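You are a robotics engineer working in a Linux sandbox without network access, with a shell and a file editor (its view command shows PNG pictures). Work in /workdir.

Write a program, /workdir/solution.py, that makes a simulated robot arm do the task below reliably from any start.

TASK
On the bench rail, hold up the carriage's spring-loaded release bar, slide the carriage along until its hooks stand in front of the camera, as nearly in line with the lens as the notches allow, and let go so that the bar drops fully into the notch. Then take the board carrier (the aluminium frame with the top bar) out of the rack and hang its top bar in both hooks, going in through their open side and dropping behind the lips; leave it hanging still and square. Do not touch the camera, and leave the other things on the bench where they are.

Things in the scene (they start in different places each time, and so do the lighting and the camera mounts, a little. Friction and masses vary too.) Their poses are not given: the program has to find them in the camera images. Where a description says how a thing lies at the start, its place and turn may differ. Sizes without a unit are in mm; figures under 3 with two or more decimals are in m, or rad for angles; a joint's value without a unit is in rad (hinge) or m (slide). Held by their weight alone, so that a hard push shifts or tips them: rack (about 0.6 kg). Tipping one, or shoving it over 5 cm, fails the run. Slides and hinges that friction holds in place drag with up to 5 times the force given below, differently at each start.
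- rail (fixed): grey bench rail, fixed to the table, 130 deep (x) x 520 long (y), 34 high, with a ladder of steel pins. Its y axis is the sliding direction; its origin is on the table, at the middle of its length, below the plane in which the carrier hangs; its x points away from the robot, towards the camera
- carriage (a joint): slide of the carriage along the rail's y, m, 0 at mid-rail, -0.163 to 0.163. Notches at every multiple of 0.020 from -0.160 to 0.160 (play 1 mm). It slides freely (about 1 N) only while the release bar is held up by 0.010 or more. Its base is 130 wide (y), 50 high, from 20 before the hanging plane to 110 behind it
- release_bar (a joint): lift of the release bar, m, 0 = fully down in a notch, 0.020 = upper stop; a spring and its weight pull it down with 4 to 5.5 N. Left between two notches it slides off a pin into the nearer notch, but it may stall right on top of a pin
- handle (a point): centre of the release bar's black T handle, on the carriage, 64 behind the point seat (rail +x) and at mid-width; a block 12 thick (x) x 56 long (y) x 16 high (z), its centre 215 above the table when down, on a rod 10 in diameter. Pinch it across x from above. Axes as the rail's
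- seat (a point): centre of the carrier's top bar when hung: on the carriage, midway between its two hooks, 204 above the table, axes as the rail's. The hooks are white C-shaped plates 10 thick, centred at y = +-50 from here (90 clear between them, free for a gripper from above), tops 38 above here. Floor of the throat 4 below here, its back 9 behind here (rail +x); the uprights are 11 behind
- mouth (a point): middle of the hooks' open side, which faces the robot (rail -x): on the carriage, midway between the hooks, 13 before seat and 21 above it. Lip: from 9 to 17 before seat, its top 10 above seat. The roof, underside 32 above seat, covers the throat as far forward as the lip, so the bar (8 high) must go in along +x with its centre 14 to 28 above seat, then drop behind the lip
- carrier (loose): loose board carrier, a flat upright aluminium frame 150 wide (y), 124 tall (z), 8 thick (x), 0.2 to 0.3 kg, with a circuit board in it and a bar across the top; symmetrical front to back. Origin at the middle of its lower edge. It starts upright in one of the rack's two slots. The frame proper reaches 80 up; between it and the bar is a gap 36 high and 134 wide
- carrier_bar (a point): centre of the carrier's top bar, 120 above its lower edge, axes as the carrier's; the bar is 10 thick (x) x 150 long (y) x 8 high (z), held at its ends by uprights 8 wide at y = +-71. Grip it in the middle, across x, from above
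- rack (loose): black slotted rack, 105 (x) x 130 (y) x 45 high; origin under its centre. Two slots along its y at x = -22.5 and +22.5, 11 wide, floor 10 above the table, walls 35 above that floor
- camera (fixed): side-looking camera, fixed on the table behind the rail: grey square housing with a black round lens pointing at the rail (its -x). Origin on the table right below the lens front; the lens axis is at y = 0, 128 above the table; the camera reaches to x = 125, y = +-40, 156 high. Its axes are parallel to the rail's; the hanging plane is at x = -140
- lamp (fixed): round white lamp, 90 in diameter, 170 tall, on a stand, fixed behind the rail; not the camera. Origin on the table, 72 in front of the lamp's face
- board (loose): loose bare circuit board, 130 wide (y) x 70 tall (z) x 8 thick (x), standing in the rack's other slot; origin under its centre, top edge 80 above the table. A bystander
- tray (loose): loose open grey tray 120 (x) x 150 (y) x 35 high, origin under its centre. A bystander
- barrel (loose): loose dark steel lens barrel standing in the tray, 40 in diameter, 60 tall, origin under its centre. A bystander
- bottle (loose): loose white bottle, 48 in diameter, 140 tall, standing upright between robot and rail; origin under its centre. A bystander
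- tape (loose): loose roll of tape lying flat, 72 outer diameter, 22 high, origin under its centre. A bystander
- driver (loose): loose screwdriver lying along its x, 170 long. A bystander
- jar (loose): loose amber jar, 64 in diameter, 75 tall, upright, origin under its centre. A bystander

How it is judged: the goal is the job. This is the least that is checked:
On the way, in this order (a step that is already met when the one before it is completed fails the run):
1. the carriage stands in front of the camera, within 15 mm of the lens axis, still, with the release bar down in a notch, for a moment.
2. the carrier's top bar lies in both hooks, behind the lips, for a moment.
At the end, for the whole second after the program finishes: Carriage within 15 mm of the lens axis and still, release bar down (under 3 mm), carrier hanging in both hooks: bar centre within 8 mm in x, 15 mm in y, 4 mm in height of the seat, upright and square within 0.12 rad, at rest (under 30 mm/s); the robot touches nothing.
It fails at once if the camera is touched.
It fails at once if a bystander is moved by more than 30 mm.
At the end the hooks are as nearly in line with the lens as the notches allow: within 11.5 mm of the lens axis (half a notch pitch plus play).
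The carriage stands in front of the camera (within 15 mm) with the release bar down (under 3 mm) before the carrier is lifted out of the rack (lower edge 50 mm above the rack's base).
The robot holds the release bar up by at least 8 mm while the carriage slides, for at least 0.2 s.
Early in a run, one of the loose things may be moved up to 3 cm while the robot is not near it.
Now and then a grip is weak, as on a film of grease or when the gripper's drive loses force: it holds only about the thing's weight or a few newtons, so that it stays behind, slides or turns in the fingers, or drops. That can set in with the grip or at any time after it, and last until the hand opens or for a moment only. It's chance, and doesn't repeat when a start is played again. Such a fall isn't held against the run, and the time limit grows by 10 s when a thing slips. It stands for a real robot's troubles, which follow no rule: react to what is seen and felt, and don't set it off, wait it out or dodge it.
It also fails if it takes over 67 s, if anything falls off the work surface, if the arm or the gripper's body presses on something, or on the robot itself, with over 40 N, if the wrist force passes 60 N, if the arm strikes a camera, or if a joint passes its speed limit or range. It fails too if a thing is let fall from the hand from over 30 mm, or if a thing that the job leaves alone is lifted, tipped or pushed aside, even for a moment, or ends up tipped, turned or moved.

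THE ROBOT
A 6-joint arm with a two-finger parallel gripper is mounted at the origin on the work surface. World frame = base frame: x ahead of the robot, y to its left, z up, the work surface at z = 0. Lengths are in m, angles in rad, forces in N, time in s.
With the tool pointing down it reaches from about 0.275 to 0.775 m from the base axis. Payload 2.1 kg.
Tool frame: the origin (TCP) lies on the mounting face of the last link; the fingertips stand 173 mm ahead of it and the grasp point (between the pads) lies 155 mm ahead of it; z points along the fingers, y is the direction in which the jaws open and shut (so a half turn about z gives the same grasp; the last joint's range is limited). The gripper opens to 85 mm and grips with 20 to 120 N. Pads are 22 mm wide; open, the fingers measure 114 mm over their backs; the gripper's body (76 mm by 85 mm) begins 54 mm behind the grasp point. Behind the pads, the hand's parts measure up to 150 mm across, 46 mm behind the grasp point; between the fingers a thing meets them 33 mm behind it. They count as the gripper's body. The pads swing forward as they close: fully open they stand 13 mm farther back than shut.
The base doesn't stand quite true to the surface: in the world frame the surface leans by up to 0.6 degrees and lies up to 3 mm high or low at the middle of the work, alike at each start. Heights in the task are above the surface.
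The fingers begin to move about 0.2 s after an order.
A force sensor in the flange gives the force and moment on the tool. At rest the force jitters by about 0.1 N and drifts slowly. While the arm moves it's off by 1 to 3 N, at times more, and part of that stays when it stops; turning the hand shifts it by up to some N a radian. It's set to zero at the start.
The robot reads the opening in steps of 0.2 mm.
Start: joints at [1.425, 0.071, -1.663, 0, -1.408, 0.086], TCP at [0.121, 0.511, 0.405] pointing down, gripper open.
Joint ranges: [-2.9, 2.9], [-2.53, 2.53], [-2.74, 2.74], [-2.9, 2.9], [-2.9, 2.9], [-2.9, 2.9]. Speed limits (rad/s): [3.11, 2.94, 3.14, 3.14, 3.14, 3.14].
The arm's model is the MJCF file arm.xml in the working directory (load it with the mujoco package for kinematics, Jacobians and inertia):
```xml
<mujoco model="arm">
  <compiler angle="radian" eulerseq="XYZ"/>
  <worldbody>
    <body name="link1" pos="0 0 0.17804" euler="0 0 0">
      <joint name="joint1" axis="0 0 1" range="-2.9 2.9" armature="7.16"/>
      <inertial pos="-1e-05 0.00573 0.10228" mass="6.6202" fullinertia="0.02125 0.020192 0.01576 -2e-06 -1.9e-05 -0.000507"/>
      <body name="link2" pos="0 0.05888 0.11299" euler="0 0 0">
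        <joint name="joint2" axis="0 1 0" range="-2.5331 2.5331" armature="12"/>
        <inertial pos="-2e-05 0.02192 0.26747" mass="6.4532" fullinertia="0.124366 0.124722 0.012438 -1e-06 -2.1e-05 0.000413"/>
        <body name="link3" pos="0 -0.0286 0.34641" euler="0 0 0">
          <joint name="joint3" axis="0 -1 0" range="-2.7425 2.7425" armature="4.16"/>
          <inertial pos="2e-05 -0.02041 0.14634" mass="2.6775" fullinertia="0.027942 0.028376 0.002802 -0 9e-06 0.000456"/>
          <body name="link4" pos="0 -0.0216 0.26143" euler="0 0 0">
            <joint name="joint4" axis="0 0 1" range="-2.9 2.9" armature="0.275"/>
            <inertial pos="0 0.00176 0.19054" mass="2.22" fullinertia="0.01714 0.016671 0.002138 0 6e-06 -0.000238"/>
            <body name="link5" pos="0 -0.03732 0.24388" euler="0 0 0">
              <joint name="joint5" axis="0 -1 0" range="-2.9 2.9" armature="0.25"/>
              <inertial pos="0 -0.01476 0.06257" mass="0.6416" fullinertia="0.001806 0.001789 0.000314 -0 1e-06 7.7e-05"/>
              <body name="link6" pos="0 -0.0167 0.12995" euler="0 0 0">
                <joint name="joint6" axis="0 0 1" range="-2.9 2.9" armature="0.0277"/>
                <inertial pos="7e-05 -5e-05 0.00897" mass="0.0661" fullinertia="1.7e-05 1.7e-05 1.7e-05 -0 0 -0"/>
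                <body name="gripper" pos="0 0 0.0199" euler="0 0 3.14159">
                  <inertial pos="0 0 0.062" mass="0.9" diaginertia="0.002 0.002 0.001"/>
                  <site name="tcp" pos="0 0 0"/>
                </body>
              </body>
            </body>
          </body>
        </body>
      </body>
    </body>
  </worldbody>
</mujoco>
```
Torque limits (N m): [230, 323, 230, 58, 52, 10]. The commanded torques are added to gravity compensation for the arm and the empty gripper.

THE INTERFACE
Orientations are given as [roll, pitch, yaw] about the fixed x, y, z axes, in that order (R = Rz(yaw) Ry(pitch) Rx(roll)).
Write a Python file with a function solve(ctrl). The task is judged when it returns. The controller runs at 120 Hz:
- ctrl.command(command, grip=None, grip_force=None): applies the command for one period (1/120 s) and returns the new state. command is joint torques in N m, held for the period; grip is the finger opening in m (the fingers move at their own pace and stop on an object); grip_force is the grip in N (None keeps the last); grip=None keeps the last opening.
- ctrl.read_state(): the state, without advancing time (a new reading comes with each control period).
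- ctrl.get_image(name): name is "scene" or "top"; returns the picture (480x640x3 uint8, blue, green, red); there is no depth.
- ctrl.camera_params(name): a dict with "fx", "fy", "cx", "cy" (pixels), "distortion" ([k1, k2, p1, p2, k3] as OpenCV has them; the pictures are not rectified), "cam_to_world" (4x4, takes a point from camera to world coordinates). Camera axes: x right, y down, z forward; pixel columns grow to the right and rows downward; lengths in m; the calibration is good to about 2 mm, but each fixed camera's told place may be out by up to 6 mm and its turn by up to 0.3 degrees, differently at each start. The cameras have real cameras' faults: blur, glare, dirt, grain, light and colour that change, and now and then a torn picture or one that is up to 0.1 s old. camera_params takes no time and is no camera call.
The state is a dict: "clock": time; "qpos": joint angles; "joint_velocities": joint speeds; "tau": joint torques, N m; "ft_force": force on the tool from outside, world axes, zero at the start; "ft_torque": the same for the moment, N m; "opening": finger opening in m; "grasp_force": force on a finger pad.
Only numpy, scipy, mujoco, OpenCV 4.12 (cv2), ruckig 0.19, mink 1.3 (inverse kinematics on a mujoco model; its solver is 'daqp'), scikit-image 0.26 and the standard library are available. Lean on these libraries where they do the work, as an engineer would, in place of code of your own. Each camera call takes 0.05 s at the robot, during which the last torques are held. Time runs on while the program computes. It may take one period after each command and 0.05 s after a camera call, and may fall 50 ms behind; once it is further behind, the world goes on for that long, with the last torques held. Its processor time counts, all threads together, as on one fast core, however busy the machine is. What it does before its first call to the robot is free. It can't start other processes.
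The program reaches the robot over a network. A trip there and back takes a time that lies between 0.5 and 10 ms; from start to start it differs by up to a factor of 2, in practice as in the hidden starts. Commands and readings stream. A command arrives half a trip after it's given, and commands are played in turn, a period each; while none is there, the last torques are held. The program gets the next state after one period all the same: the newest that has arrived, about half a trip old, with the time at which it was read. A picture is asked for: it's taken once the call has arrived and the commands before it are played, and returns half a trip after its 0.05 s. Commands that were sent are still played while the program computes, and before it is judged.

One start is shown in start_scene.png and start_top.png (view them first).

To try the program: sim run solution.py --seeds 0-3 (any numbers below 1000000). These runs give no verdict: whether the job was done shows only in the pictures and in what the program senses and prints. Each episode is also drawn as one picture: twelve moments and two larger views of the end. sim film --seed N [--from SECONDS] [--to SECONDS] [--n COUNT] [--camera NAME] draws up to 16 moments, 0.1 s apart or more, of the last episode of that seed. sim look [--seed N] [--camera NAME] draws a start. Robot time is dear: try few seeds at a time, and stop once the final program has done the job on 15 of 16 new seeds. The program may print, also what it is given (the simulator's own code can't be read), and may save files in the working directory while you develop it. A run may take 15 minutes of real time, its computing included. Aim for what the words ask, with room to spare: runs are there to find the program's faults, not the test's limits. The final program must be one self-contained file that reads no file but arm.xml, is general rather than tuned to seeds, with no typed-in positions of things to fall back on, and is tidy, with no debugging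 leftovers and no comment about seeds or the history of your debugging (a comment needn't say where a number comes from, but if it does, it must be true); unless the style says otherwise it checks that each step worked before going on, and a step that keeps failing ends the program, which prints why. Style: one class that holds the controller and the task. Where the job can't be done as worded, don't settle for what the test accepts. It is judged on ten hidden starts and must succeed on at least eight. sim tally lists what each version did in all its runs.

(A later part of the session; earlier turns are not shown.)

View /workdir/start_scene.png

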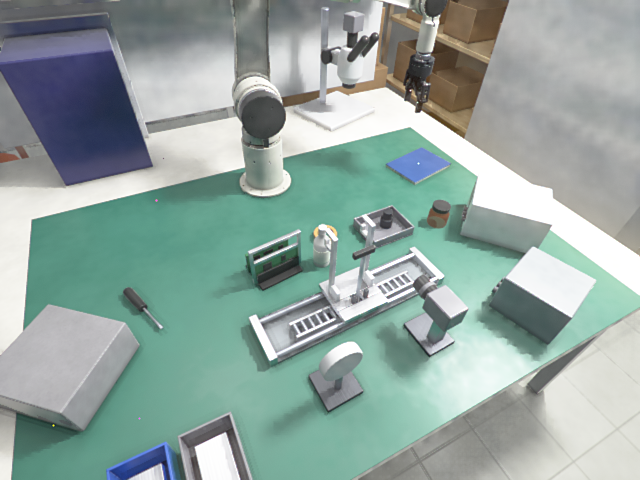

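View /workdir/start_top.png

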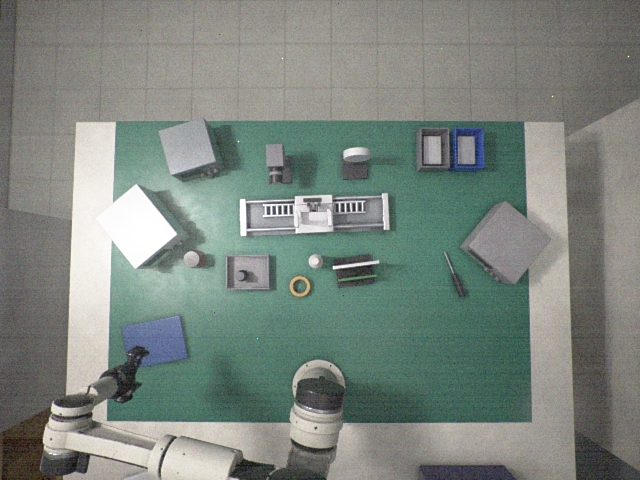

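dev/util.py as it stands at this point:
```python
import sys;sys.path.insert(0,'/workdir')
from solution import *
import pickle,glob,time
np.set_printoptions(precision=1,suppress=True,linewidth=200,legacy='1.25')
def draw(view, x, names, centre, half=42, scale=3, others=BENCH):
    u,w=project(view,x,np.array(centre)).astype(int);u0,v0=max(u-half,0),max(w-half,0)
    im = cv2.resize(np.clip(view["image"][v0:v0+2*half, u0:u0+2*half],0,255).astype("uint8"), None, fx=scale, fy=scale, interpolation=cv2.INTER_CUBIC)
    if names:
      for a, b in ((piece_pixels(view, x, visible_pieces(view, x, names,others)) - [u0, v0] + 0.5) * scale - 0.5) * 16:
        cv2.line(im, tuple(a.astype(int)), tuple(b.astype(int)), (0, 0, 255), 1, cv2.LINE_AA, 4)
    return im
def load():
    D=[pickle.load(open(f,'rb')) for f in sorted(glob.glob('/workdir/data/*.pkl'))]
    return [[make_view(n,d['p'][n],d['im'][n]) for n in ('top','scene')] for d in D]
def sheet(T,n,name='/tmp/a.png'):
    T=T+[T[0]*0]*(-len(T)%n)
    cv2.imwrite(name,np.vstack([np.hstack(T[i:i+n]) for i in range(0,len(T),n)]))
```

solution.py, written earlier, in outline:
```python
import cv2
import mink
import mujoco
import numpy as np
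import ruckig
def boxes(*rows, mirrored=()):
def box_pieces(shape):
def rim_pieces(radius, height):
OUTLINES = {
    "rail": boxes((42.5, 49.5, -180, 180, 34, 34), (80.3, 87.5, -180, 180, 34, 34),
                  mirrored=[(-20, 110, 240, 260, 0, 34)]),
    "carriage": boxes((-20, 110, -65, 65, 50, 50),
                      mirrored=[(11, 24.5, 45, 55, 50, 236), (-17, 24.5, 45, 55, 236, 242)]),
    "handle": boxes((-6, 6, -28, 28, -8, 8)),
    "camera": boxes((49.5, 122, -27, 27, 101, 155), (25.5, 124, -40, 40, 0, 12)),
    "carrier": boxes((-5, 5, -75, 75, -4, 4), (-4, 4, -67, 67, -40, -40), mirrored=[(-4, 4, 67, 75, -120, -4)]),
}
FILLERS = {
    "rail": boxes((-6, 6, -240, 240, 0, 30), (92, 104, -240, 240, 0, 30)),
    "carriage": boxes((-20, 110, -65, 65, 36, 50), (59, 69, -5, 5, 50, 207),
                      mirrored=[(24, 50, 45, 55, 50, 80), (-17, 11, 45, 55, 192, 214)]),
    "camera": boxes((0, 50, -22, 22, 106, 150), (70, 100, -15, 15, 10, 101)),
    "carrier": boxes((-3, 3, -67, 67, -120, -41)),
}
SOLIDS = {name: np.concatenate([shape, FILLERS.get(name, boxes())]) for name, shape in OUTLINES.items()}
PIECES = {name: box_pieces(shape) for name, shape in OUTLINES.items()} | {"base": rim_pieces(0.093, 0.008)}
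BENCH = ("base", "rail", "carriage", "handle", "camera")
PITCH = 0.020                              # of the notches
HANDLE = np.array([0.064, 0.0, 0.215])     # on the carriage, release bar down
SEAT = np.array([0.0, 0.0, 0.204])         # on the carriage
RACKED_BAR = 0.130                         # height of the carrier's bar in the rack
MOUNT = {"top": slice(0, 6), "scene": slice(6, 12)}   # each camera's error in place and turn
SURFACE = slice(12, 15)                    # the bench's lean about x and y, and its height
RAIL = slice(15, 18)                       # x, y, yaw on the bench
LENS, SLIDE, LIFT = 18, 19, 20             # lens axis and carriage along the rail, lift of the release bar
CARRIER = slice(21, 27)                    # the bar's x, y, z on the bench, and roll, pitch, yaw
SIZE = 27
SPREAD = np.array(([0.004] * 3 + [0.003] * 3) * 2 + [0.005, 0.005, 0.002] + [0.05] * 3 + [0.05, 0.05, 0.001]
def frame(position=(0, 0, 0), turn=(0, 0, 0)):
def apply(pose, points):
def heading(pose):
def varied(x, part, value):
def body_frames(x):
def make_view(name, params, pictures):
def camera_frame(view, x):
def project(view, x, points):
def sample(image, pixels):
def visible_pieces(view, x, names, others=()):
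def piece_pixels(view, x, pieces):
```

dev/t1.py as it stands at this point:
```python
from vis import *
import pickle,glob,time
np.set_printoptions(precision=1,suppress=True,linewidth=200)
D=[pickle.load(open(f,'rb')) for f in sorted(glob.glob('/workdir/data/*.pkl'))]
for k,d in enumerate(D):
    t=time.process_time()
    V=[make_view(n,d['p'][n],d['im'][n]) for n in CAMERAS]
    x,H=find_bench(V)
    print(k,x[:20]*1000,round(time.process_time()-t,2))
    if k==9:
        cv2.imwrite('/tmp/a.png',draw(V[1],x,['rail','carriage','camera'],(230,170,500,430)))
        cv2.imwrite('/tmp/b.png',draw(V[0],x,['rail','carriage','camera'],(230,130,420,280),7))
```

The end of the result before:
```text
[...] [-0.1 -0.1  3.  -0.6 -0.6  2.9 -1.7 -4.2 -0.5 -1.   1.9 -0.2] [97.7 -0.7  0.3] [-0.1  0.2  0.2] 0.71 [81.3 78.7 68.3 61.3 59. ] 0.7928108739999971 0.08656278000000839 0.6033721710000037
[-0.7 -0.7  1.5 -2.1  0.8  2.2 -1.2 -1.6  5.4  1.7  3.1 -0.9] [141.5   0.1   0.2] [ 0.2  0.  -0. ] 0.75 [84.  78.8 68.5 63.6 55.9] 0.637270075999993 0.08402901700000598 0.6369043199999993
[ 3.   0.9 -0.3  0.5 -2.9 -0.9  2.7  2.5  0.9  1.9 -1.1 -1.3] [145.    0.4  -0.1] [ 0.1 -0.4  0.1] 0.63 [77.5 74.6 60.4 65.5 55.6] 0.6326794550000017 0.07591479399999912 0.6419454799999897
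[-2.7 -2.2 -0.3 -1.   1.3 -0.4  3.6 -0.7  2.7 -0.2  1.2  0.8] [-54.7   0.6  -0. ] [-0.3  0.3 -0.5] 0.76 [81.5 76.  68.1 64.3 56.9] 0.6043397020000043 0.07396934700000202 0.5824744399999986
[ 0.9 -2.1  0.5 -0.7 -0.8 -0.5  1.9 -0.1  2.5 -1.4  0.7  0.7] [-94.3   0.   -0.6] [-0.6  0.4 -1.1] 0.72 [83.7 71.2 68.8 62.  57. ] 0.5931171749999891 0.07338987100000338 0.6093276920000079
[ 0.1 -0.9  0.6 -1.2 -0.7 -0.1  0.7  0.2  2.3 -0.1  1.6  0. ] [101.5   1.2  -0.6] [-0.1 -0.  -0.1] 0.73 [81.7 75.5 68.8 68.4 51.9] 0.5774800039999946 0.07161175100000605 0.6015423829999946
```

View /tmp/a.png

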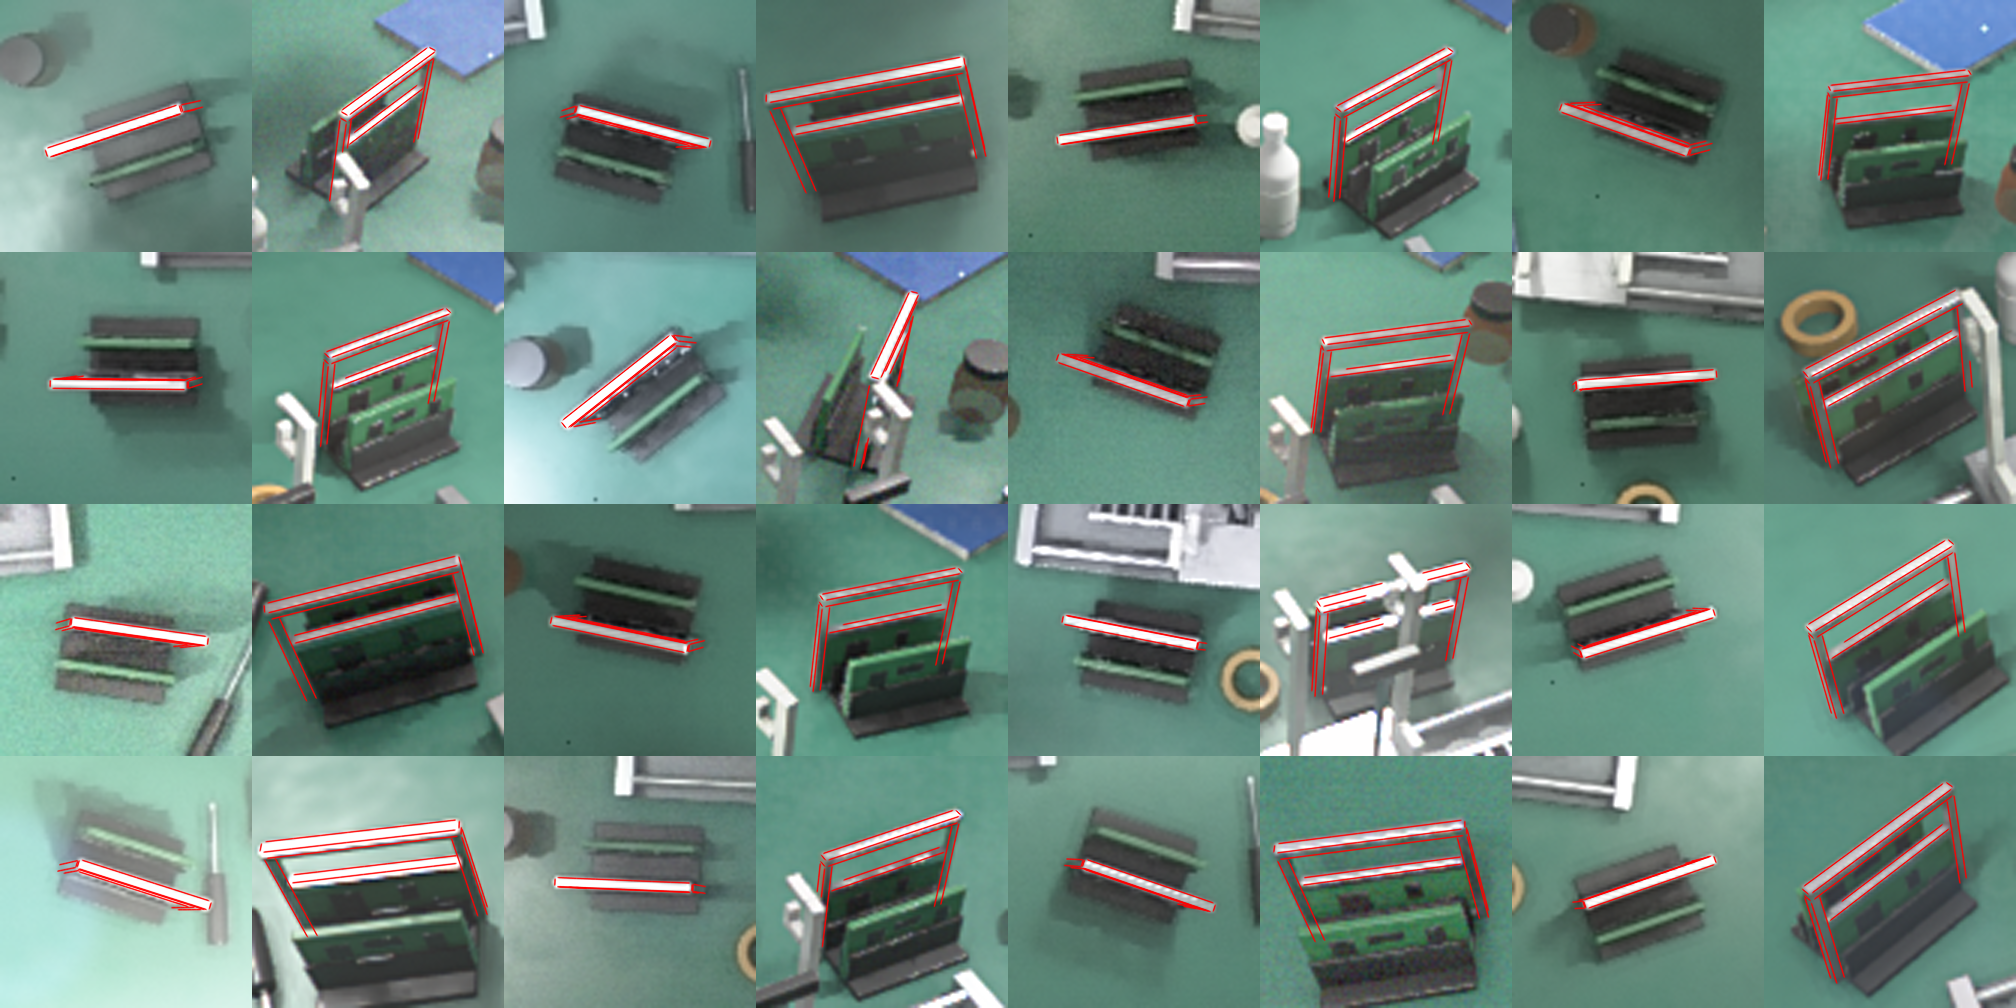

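```bash
cd /workdir; cat >> solution.py <<'E'

DT = 1 / 120
GRASP_POINT = 0.155                        # ahead of the TCP
STIFFNESS, DAMPING, INTEGRAL = 400.0, 32.0, 2000.0   # servo gains per unit of inertia
FRICTION = np.zeros(6)
UP = np.array([0.0, 0.0, 1.0])
TRAVEL_HEIGHT = 0.295                      # of the grasp point: the fingers clear the hooks, the carrier the bottle
JAWS_OPEN = 0.034
GRIP_DEPTH = 0.003                         # of the grasp point below the centre of the carrier's bar
ATTEMPTS = 4


class Setback(Exception):
    """A step did not work."""


class CarrierHanger:
    """The arm's controller and the task."""

    def __init__(self, ctrl):
        self.ctrl = ctrl
        self.model = mujoco.MjModel.from_xml_path("arm.xml")
        self.data = mujoco.MjData(self.model)
        self.reference = mink.Configuration(self.model)
        self.ik_task = mink.FrameTask("tcp", "site", position_cost=1.0, orientation_cost=0.5)
        self.ik_limits = [mink.ConfigurationLimit(self.model)]
        self.state = ctrl.read_state()
        self.reference.update(self.state["qpos"])
        self.speed, self.integral = np.zeros(6), np.zeros(6)
        self.force, self.tare = np.zeros(3), np.zeros(3)
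        self.grip, self.grip_force = None, None
        self.goal, self.yaw = self.hand()
        self.home = self.goal.copy(), self.yaw
        self.x = self.covariance = None

    # ------------------------------------------------------------ control

    def hand(self):
        """The measured grasp point, and the heading of the direction in which the jaws open."""
        self.data.qpos[:] = self.state["qpos"]
        mujoco.mj_kinematics(self.model, self.data)
        site = self.data.site("tcp")
        axes = site.xmat.reshape(3, 3)
        return site.xpos + GRASP_POINT * axes[:, 2], np.arctan2(axes[1, 1], axes[0, 1])

    def tick(self):
        """Servo towards the goal for one period, with the tool pointing down."""
        c, s = np.cos(self.yaw), np.sin(self.yaw)
        axes = mink.SO3.from_matrix(np.array([[-s, c, 0], [c, s, 0], [0, 0, -1.0]]))
        self.ik_task.set_target(mink.SE3.from_rotation_and_translation(axes, self.goal + GRASP_POINT * UP))
        speed = mink.solve_ik(self.reference, [self.ik_task], DT, "daqp", 1e-9, limits=self.ik_limits)
        error = self.reference.q - self.state["qpos"]
        self.reference.integrate_inplace(speed, DT)
        wanted_speed, acceleration = (speed + self.speed) / 2, np.clip((speed - self.speed) / DT, -12, 12)
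        self.speed = speed
        self.integral += INTEGRAL * DT * np.clip(error, -0.003, 0.003)

        self.data.qpos[:], self.data.qvel[:] = self.state["qpos"], wanted_speed
        mujoco.mj_forward(self.model, self.data)
        acceleration += STIFFNESS * error + DAMPING * (wanted_speed - self.state["joint_velocities"]) + self.integral
        torque = np.zeros(6)
        mujoco.mj_mulM(self.model, self.data, torque, acceleration)
        self.send(torque + self.data.qfrc_bias + FRICTION * np.tanh(wanted_speed / 0.01))

    def send(self, torque):
        self.state = self.ctrl.command(torque, grip=self.grip, grip_force=self.grip_force)
        self.force += 0.3 * (self.state["ft_force"] - self.tare - self.force)

    def give_way(self, axes):
        """One period's shift of the goal that yields to the force along the given unit vectors."""
        shift = np.zeros(3)
        for axis in axes:
            push = self.force @ axis
            shift += axis * DT * np.clip((push - np.clip(push, -1.5, 1.5)) / 1200, -0.02, 0.02)
        return shift

    def wait(self, duration, soft=()):
        for _ in range(round(duration / DT)):
            self.goal = self.goal + self.give_way(soft)
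            self.tick()

    def zero_force(self):
        self.wait(0.15)
        self.tare, self.force = self.tare + self.force, np.zeros(3)

    def move(self, position, yaw=None, speed=0.5, acceleration=1.5, until=None, soft=()):
        """Move the grasp point in a straight line. Brakes and returns False if until() comes true first."""
        start, start_yaw = self.goal.copy(), self.yaw
        path, turn = position - start, 0.0 if yaw is None else yaw - start_yaw
        length = max(np.linalg.norm(path), 0.3 * abs(turn), 1e-6)
        planner, plan, now = ruckig.Ruckig(1, DT), ruckig.InputParameter(1), ruckig.OutputParameter(1)
        plan.target_position = [length]
        plan.max_velocity, plan.max_acceleration, plan.max_jerk = [speed], [acceleration], [8 * acceleration]
        arrived, result = True, ruckig.Result.Working
        while result == ruckig.Result.Working:
            result = planner.update(plan, now)
            now.pass_to_input(plan)
            start += self.give_way(soft)
            share = now.new_position[0] / length
            self.goal, self.yaw = start + share * path, start_yaw + share * turn
            self.tick()
            if arrived and until is not None and until():
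                arrived, result = False, ruckig.Result.Working
                plan.control_interface = ruckig.ControlInterface.Velocity
                plan.max_acceleration, plan.max_jerk = [2.5], [80.0]
        return arrived

    def jaw_yaw(self, direction, position):
        """Of the two headings that open the jaws along a direction, the one that turns the wrist less."""
        bearing = np.arctan2(position[1], position[0])
        untwisted = self.yaw + self.reference.q[5] + bearing - np.arctan2(self.goal[1], self.goal[0])
        return direction + np.pi * np.round((untwisted - direction) / np.pi)

    def pushed(self, limit):
        return lambda: np.linalg.norm(self.force) > limit

    def open_jaws(self):
        self.grip = JAWS_OPEN
        for _ in range(20):
            self.wait(0.1)
            if self.state["opening"] > JAWS_OPEN - 0.004:
                return
        raise Setback("the jaws do not open")

    def pinch(self, across, thickness, force):
        """Close gently on a thing, letting the hand centre itself on it, then grip firmly."""
        self.zero_force()
        self.grip_force = 20
        for opening in np.arange(JAWS_OPEN, thickness - 0.004, -0.025 * DT):
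            self.grip = opening
            self.wait(DT, [across])
        self.grip = 0.0
        self.wait(0.35, [across])
        self.grip_force = force
        self.wait(0.45, [across])
        if abs(self.state["opening"] - thickness) > 0.003:
            raise Setback(f"the jaws closed to {1000 * self.state['opening']:.1f} mm, not {1000 * thickness:.0f}")

    # ------------------------------------------------------------ seeing

    def look(self, names=("top", "scene"), count=5):
        """Take pictures with the arm at rest."""
        pictures = {name: [] for name in names}
        self.wait(0.2)
        for _ in range(count):
            for name in names:
                self.send(np.zeros(6))
                pictures[name].append(self.ctrl.get_image(name))
        return [make_view(name, self.ctrl.camera_params(name), pictures[name]) for name in names]

    def on_carriage(self, point):
        return apply(body_frames(self.x)["carriage"], np.asarray(point, float))

    def rail_axes(self):
        return body_frames(self.x)["rail"][:3, :3].T

    def survey(self):
        self.x, self.covariance = find_bench(views := self.look())
        for name in BENCH:
            if score(views, self.x, [name], BENCH) < 0.35:
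                raise Setback(f"the {name} was not found in the pictures")

    def felt_handle(self):
        """The pinch has centred the hand on the handle: correct the estimate across the rail by that."""
        across, count = self.rail_axes()[0], len(self.covariance)
        seen = self.on_carriage(HANDLE) @ across
        slope = np.array([body_frames(varied(self.x, k, self.x[k] + 1e-5))["handle"][:3, 3] @ across - seen
                          for k in range(count)]) / 1e-5
        gain = self.covariance @ slope / (slope @ self.covariance @ slope + 0.0005 ** 2)
        self.x[:count] += gain * (self.hand()[0] @ across - seen)
        self.covariance -= np.outer(gain, slope @ self.covariance)

    # ------------------------------------------------------------ the task

    def rise(self):
        self.move(np.r_[self.goal[:2], TRAVEL_HEIGHT], speed=0.25)

    def stand_back(self):
        """Let go, and take the hand out of the cameras' way."""
        self.open_jaws()
        self.rise()
        position, yaw = self.home
        self.move(np.r_[position[:2], TRAVEL_HEIGHT], yaw, speed=0.7, acceleration=2.0)

    def reach_down(self, position, direction):
        """Bring the open hand over a point and down to it, with the jaws opening along a direction."""
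        self.grip = JAWS_OPEN
        self.move(np.r_[position[:2], TRAVEL_HEIGHT], self.jaw_yaw(direction, position), speed=0.7, acceleration=2.0)
        self.zero_force()
        if not (self.move(position + 0.035 * UP, speed=0.15, until=self.pushed(10))
                and self.move(position, speed=0.06, until=self.pushed(8))):
            raise Setback("the hand met something on its way down")

    def slide_carriage(self, notch):
        """Lift the release bar, slide the carriage to the notch and lower the bar into it."""
        across, along, up = self.rail_axes()
        self.reach_down(self.on_carriage(HANDLE + [0, 0, self.x[LIFT]]), heading(body_frames(self.x)["rail"]))
        self.pinch(across, 0.012, 60)
        self.felt_handle()
        down = self.goal - self.x[LIFT] * up
        if not self.move(down + 0.016 * up, speed=0.04, until=self.pushed(20), soft=[across, along]):
            raise Setback("the release bar does not lift")
        self.wait(0.1)
        slide = notch - self.x[SLIDE]
        self.x[SLIDE] = notch
        if not self.move(self.goal + slide * along, speed=0.07, acceleration=0.3, soft=[across],
                         until=lambda: abs(self.force @ along) > 12):
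            raise Setback("the carriage does not slide")
        self.wait(0.1)
        self.move(self.goal - 0.0165 * up, speed=0.03, until=lambda: self.force @ up > 5, soft=[across, along])
        self.wait(0.1)

    def place_carriage(self):
        """Get the carriage into the notch nearest the lens axis. Returns the pictures that show it there."""
        notch = PITCH * np.clip(np.round(self.x[LENS] / PITCH), -8, 8)
        self.x[SLIDE] = PITCH * np.round(self.x[SLIDE] / PITCH)
        for _ in range(ATTEMPTS):
            try:
                self.slide_carriage(notch)
            except Setback as setback:
                print(f"setback: {setback}")
            self.stand_back()
            self.x = find_carriage(views := self.look(), self.x)
            if abs(self.x[SLIDE] - notch) < 0.004 and self.x[LIFT] < 0.004:
                return views
        raise Setback("the carriage could not be locked in front of the camera")

    def pick_carrier(self, views):
        self.x, match = find_racked_carrier(views, self.x)
        if match < 0.5:
            raise Setback("the carrier is not to be seen standing in the rack")
        pose = body_frames(self.x)["carrier"]
        self.reach_down(pose[:3, 3] - GRIP_DEPTH * UP, heading(pose))
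        self.pinch(pose[:3, 0], 0.010, 60)
        self.move(self.goal + 0.045 * UP, speed=0.06, acceleration=0.4, soft=[pose[:3, 0]])
        self.move(np.r_[self.goal[:2], TRAVEL_HEIGHT], speed=0.2, acceleration=0.6)

    def hang_carrier(self):
        across, along, up = self.rail_axes()
        seat = self.on_carriage(SEAT) - GRIP_DEPTH * UP
        front = seat - 0.032 * across + 0.021 * up
        direction = heading(body_frames(self.x)["rail"])
        yaw = direction + np.pi * np.round((self.yaw - direction) / np.pi)
        self.move(np.r_[front[:2], TRAVEL_HEIGHT], yaw, speed=0.3, acceleration=0.7)
        self.move(front, speed=0.12, acceleration=0.6)
        self.look(["scene"])
        self.zero_force()
        if not self.move(seat + 0.021 * up, speed=0.04, until=self.pushed(6)):
            raise Setback("the bar does not go into the hooks")
        self.zero_force()
        self.move(seat - 0.008 * up, speed=0.02, until=lambda: self.force @ up > 4)

    def run(self):
        self.survey()
        self.rise()
        views = self.place_carriage()
        self.pick_carrier(views)
        self.hang_carrier()
        self.stand_back()
        self.look()


def solve(ctrl):
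    try:
        CarrierHanger(ctrl).run()
    except Setback as setback:
        print(f"giving up: {setback}")
E
sed -i 's/        self.data = mujoco.MjData(self.model)/        self.model.opt.gravity[:] = 0        # the robot compensates for gravity itself\n&/' solution.py
cat > dev/tail.py <<'E'

import pickle, os, sys
np.set_printoptions(precision=1,suppress=True,linewidth=200,legacy='1.25')
LOG={'rows':[],'ev':[],'views':[]}
_send=CarrierHanger.send
def send(self,tq):
    _send(self,tq);s=self.state
    LOG['rows'].append(np.r_[s['clock'],s['qpos'],s['joint_velocities'],self.reference.q,tq,s['ft_force'],s['ft_torque'],s['opening'],s['grasp_force'],self.goal,self.hand()[0],self.force,s['tau']])
CarrierHanger.send=send
def wrap(n):
    f=getattr(CarrierHanger,n)
    def g(self,*a,**k):
        t=self.state['clock']
        try: r=f(self,*a,**k)
        finally:
            LOG['ev'].append((n,t,self.state['clock']))
            if n not in QUIET: print('%5.2f-%5.2f %-15s'%(t,self.state['clock'],n),'F',self.force,'open %.1f'%(self.state['opening']*1e3),'p',self.hand()[0]*1e3,'err',(self.hand()[0]-self.goal)*1e3)
        if n=='look': LOG['views'].append((t,[{k:(v.clip(0,255).astype('uint8') if k=='image' else v) for k,v in w.items() if k not in('gx','gy')} for w in r],None if self.x is None else self.x.copy(),self.hand()))
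        return r
    setattr(CarrierHanger,n,g)
QUIET=os.path.exists('/workdir/dev/quiet') and open('/workdir/dev/quiet').read().split() or []
for n in dir(CarrierHanger):
    if not n.startswith('_') and n not in('send','tick','hand','give_way','wait','on_carriage','rail_axes','pushed','jaw_yaw','zero_force','run','dropped'): wrap(n)
_solve=solve
def solve(ctrl):
    key='%04d'%(int(ctrl.camera_params('top')['cam_to_world'][0,3]*1e7)%10000)
    print('log',key)
    _r=CarrierHanger.run
    def run(self):
        try:_r(self)
        finally:
            LOG['x']=self.x;print('x',self.x[12:]*1e3)
    CarrierHanger.run=run
    try:_solve(ctrl)
    finally:
        LOG['rows']=np.array(LOG['rows']);pickle.dump(LOG,open('/workdir/logs/%s.pkl'%key,'wb'))
E
mkdir -p logs; cat > go.sh <<'E'
cd /workdir; cat solution.py dev/tail.py > devrun.py; sim run devrun.py --seeds $1
E
python - <<'E'
import solution,numpy as np,time
class C:
    def read_state(s): return dict(qpos=np.array([1.425, 0.071, -1.663, 0, -1.408, 0.086]),joint_velocities=np.zeros(6),ft_force=np.zeros(3),clock=0)
    def command(s,t,**k): return dict(s.read_state(),qpos=r.reference.q)
r=solution.CarrierHanger(C());print(r.goal,r.yaw)
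t=time.time();r.wait(1);print((time.time()-t)/120,r.reference.q)
for p,d in (([.6,0,.3],0),([.4,-.35,.13],-.5),([.3,.3,.13],.7),([.68,.2,.3],0)):
  p=np.array(p);r.move(p,r.jaw_yaw(d,p));print(r.reference.q,r.yaw)
E
```

```text
[0.12084722 0.51090937 0.24961443] -0.2317936661054113
0.00011638204256693522 [ 1.42500000e+00  7.06447614e-02 -1.66337265e+00 -9.99479451e-13
 -1.40757524e+00  8.59999929e-02]
[ 7.56387704e-02  2.72885543e-01 -1.33704897e+00 -9.46162854e-16
 -1.53165814e+00 -1.49515490e+00] 5.551115123125783e-17
[-6.33421633e-01  1.86051048e-01 -1.78439036e+00  1.57283860e-16
 -1.17115124e+00  1.43737735e+00] -3.641592653589793
[ 8.92470037e-01 -1.22145012e-01 -2.09989611e+00 -2.00599104e-15
 -1.16384156e+00 -1.37832364e+00] 0.6999999999999993
[ 3.50062251e-01  6.26601872e-01 -8.78406575e-01 -2.33115095e-15
 -1.63658421e+00 -1.22073142e+00] 0.0
```

```bash
cd /workdir; python - <<'E'
s=open('solution.py').read()
s=s.replace('''the one that turns the wrist less."""''','''the nearer one that the wrist can reach."""''')
s=s.replace('''        return direction + np.pi * np.round((untwisted - direction) / np.pi)

    def pushed''','''        options = [yaw for yaw in direction + np.pi * np.arange(-3, 4) if abs(yaw - untwisted) < 2.5]
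        return min(options, key=lambda yaw: abs(yaw - self.yaw))

    def pushed''')
open('solution.py','w').write(s)
E
bash go.sh 0
```

```text
seed 0: ran (30.15 s, 1.16 s of it while the program computed)
  peaks (forces smoothed over 0.04 s; joint_speed as a share of its limit): {'wrist_N': 10.61, 'joint_speed': 0.78}
  printed:
    log 8120
     0.00- 0.74 look            F [ 0.  -0.1 -0.1] open 85.5 p [120.5 510.7 249.3] err [-0.  -0.1  0. ]
     0.00- 0.74 survey          F [ 0.  -0.1 -0.1] open 85.5 p [120.5 510.7 249.3] err [-0.  -0.1  0. ]
     0.74- 1.88 move            F [ 0.   0.1 -0.3] open 85.5 p [120.5 510.8 294.8] err [-0.   0.1 -0.2]
     0.74- 1.88 rise            F [ 0.   0.1 -0.3] open 85.5 p [120.5 510.8 294.8] err [-0.   0.1 -0.2]
     1.88- 3.28 move            F [-0.8  0.2  0.1] open 34.0 p [582.2  54.1 295.2] err [0.9 0.1 0.2]
     3.43- 3.97 move            F [ 0.1 -0.1 -0.1] open 34.0 p [580.4  53.6 249.8] err [-0.9 -0.3  0.1]
     3.97- 4.69 move            F [-0.  -0.2  0.1] open 34.0 p [581.3  53.9 214.6] err [0. 0. 0.]
     1.88- 4.69 reach_down      F [-0.  -0.2  0.1] open 34.0 p [581.3  53.9 214.6] err [0. 0. 0.]
     4.69- 6.68 pinch           F [-2.8  1.2  4.8] open 10.9 p [580.1  54.  214.6] err [-0.1 -0.   0. ]
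     6.68- 6.68 felt_handle     F [-2.8  1.2  4.8] open 10.9 p [580.1  54.  214.6] err [-0.1 -0.   0. ]
     6.68- 7.20 move            F [-2.7 -1.2 -5. ] open 10.9 p [579.9  54.1 230.4] err [ 0.5 -0.  -0.3]
     7.30- 9.09 move            F [ 1.4 -2.4 -5.1] open 10.9 p [591.4 153.4 230.6] err [ 0.2 -0.1  0.1]
     9.19- 9.82 move            F [-1.  -0.5  8.6] open 10.9 p [591.6 153.4 214.9] err [-0.3  0.1  0.7]
     1.88- 9.92 slide_carriage  F [-1.1  0.6  6.2] open 10.9 p [591.6 153.3 214.9] err [-0.3  0.   0.7]
     9.92-10.32 open_jaws       F [ 0.3 -0.5  0. ] open 34.0 p [591.5 152.9 213.6] err [-0.4 -0.4 -0.6]
    10.32-10.93 move            F [ 0.4 -0.1 -0.5] open 34.0 p [592.6 153.2 294.9] err [ 0.6 -0.1 -0.1]
    10.32-10.93 rise            F [ 0.4 -0.1 -0.5] open 34.0 p [592.6 153.2 294.9] err [ 0.6 -0.1 -0.1]
    10.93-12.26 move            F [ 1.1  0.  -0.4] open 34.0 p [120.5 511.2 295.1] err [-0.   0.5  0.1]
     9.92-12.26 stand_back      F [ 1.1  0.  -0.4] open 34.0 p [120.5 511.2 295.1] err [-0.   0.5  0.1]
    12.26-13.00 look            F [ 1.1 -0.2 -0.3] open 34.0 p [120.4 511.4 295. ] err [-0.1  0.6  0. ]
     1.88-13.00 place_carriage  F [ 1.1 -0.2 -0.3] open 34.0 p [120.4 511.4 295. ] err [-0.1  0.6  0. ]
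    13.00-14.54 move            F [-1.9 -0.2 -0.1] open 34.0 p [334.  297.8 294.4] err [-0.5 -0.5 -0.6]
    14.69-15.81 move            F [ 0.5 -0.1  0.2] open 34.0 p [334.6 298.4 161.1] err [0.  0.1 0.1]
    15.81-16.53 move            F [0.4 0.  0.4] open 34.0 p [334.5 298.3 126. ] err [-0.   0.1 -0. ]
    13.00-16.53 reach_down      F [0.4 0.  0.4] open 34.0 p [334.5 298.3 126. ] err [-0.   0.1 -0. ]
    16.53-18.61 pinch           F [-0.4 -0.5 10.7] open 8.6 p [334.6 298.4 126.1] err [0.  0.1 0.1]
    18.61-19.64 move            F [ 0.1  0.3 -2.6] open 8.6 p [334.5 298.3 171. ] err [-0.1 -0.  -0. ]
    19.64-20.73 move            F [-0.1  0.  -2.8] open 8.6 p [334.5 298.2 295. ] err [-0.1 -0.   0. ]
    13.00-20.73 pick_carrier    F [-0.1  0.  -2.8] open 8.6 p [334.5 298.2 295. ] err [-0.1 -0.   0. ]
    20.73-21.98 move            F [ 1.8  0.4 -2.1] open 8.6 p [496.7 163.7 295. ] err [0.2 0.1 0. ]
    21.98-22.93 move            F [ 2.1  0.7 -2. ] open 8.6 p [496.5 163.6 221. ] err [0. 0. 0.]
    22.93-23.38 look            F [ 2.1  0.4 -2. ] open 8.6 p [496.5 163.6 220.9] err [ 0.  0. -0.]
    23.58-24.50 move            F [-0.4 -0.5 -0.5] open 8.6 p [528.5 159.9 221. ] err [0.2 0.1 0. ]
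    24.65-25.73 move            F [-1.9  0.7 11.3] open 8.6 p [528.4 159.8 200.9] err [ 0.1 -0.   0.4]
    20.73-25.73 hang_carrier    F [-1.9  0.7 11.3] open 8.6 p [528.4 159.8 200.9] err [ 0.1 -0.   0.4]
    25.73-26.13 open_jaws       F [ 0.4 -0.2  2.9] open 33.8 p [528.4 159.8 200.4] err [ 0.1 -0.  -0.2]
    26.13-26.81 move            F [ 0.5 -0.5  1.9] open 34.0 p [528.7 159.9 294.9] err [ 0.3  0.  -0.1]
    26.13-26.81 rise            F [ 0.5 -0.5  1.9] open 34.0 p [528.7 159.9 294.9] err [ 0.3  0.  -0.1]
    26.81-28.06 move            F [ 1.2 -0.4  2.4] open 34.0 p [120.6 511.  295.1] err [0.1 0.2 0.1]
    25.73-28.06 stand_back      F [ 1.2 -0.4  2.4] open 34.0 p [120.6 511.  295.1] err [0.1 0.2 0.1]
    28.06-28.80 look            F [ 1.3 -0.5  2.1] open 34.0 p [120.5 511.1 295. ] err [-0.   0.3  0. ]
    x [  -1.4   -1.5   -0.8  517.1   61.5 -117.2  108.5   98.7   -0.4  334.8  298.1  130.5    0.    -3.2  313.9]
seed 0 drawn, picture: /workdir/pics/film_17_0.png
1 run
```

View /workdir/pics/film_17_0.png

```bash
cd /workdir/dev; cat >> util.py <<'E'
def getlog(k):
    L=pickle.load(open('/workdir/logs/%s.pkl'%k,'rb'))
    for t,vs,x,h in L['views']:
        for v in vs:
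            v['image']=v['image'].astype('f4');v['gx']=cv2.Scharr(v['image'],-1,1,0,scale=1/32);v['gy']=cv2.Scharr(v['image'],-1,0,1,scale=1/32)
    r=L['rows'];L.update(t=r[:,0],q=r[:,1:7],qd=r[:,7:13],qr=r[:,13:19],tq=r[:,19:25],F=r[:,25:28],M=r[:,28:31],op=r[:,31],gf=r[:,32],goal=r[:,33:36],p=r[:,36:39],Ff=r[:,39:42])
    return L
def plot(t,series,name='/tmp/b.png',t0=None,t1=None,W=1600,Hh=170):
    m=(t>=(t0 or 0))&(t<=(t1 or 1e9));t=t[m];out=[]
    for lab,y in series:
        y=y[m].reshape(len(t),-1);im=np.full((Hh,W,3),255,'uint8');lo,hi=y.min(),y.max()+1e-9
        fx=lambda a:(a-t[0])/(t[-1]-t[0])*(W-1);fy=lambda a:Hh-5-(a-lo)/(hi-lo)*(Hh-10)
        for s in np.arange(np.ceil(t[0]),t[-1]): cv2.line(im,(int(fx(s)),0),(int(fx(s)),Hh),(225,)*3);cv2.putText(im,'%d'%s,(int(fx(s)),Hh-3),0,.35,(0,0,0))
        cv2.line(im,(0,int(fy(0))),(W,int(fy(0))),(180,)*3)
        for c,col in zip(y.T,[(0,0,220),(0,160,0),(220,0,0),(0,150,200),(200,0,200),(0,0,0)]): cv2.polylines(im,[np.c_[fx(t),fy(c)].astype('i4')],False,col)
        cv2.putText(im,'%s [%.3g, %.3g]'%(lab,lo,hi),(5,14),0,.5,(0,0,0));im[-1]=0;out.append(im)
    cv2.imwrite(name,np.vstack(out))
def std(L,**k): plot(L['t'],[('err mm',(L['p']-L['goal'])*1e3),('qerr',(L['qr']-L['q'])*1e3),('F',L['F']),('M',L['M']),('open',L['op']*1e3),('gf',L['gf']),('z',L['p'][:,2]*1e3),('tq',L['tq'][:,3:])],**k)
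E
python - <<'E'
from util import *
L=getlog('8120');std(L)
F=body_frames(L['x']);c=apply(F['carriage'],SEAT-[0,0,.02])
sheet([draw(L['views'][2][1][0],L['x'],[],c,70,5),draw(L['views'][3][1][1],L['x'],[],c,70,5),draw(L['views'][3][1][0],L['x'],[],c,70,5)],3)
# friction
m=mujoco.MjModel.from_xml_path('../arm.xml');m.opt.gravity[:]=0;d=mujoco.MjData(m)
from scipy.ndimage import gaussian_filter1d as G
qd=G(L['qd'],3,axis=0);qdd=np.gradient(qd,axis=0)*120;tq=G(L['tq'],3,axis=0);R=[]
for q,v,a in zip(L['q'],qd,qdd):
    d.qpos[:]=q;d.qvel[:]=v;d.qacc[:]=a;mujoco.mj_inverse(m,d);R.append(d.qfrc_inverse.copy())
R=np.array(R);np.set_printoptions(precision=3)
for j in range(6):
    k=(abs(qd[:,j])>.02)&(abs(L['F']).max(1)<2.2)
    if k.sum()>20:
        A=np.c_[np.sign(qd[k,j]),qd[k,j],R[k,j],np.ones(k.sum())];c=np.linalg.lstsq(A,tq[k,j],rcond=None)[0];print(j,k.sum(),c,(A@c-tq[k,j]).std())
E
```

View /tmp/a.png

View /tmp/b.png

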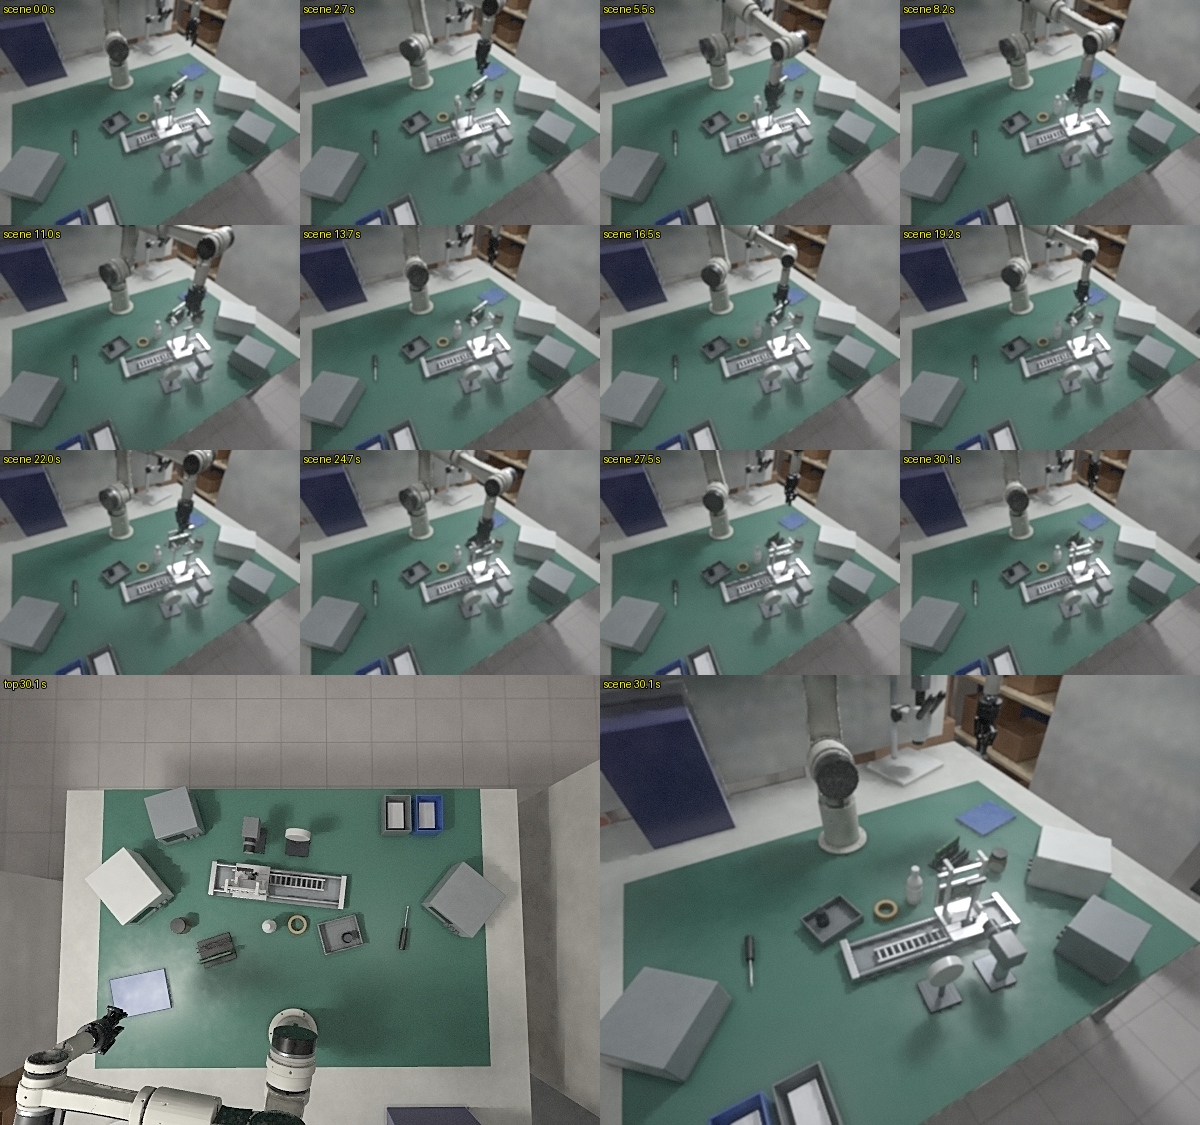

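```text
0 456 [ 1.491  2.335  0.99  -0.077] 0.3748304286293734
1 732 [ 3.245  5.013  0.995 -0.094] 0.6886095936818953
2 881 [2.314 3.313 0.986 0.253] 0.530372214661706
4 585 [0.468 0.347 0.979 0.004] 0.022892383649944836
5 431 [0.109 0.158 0.998 0.001] 0.0051046926812920125
```

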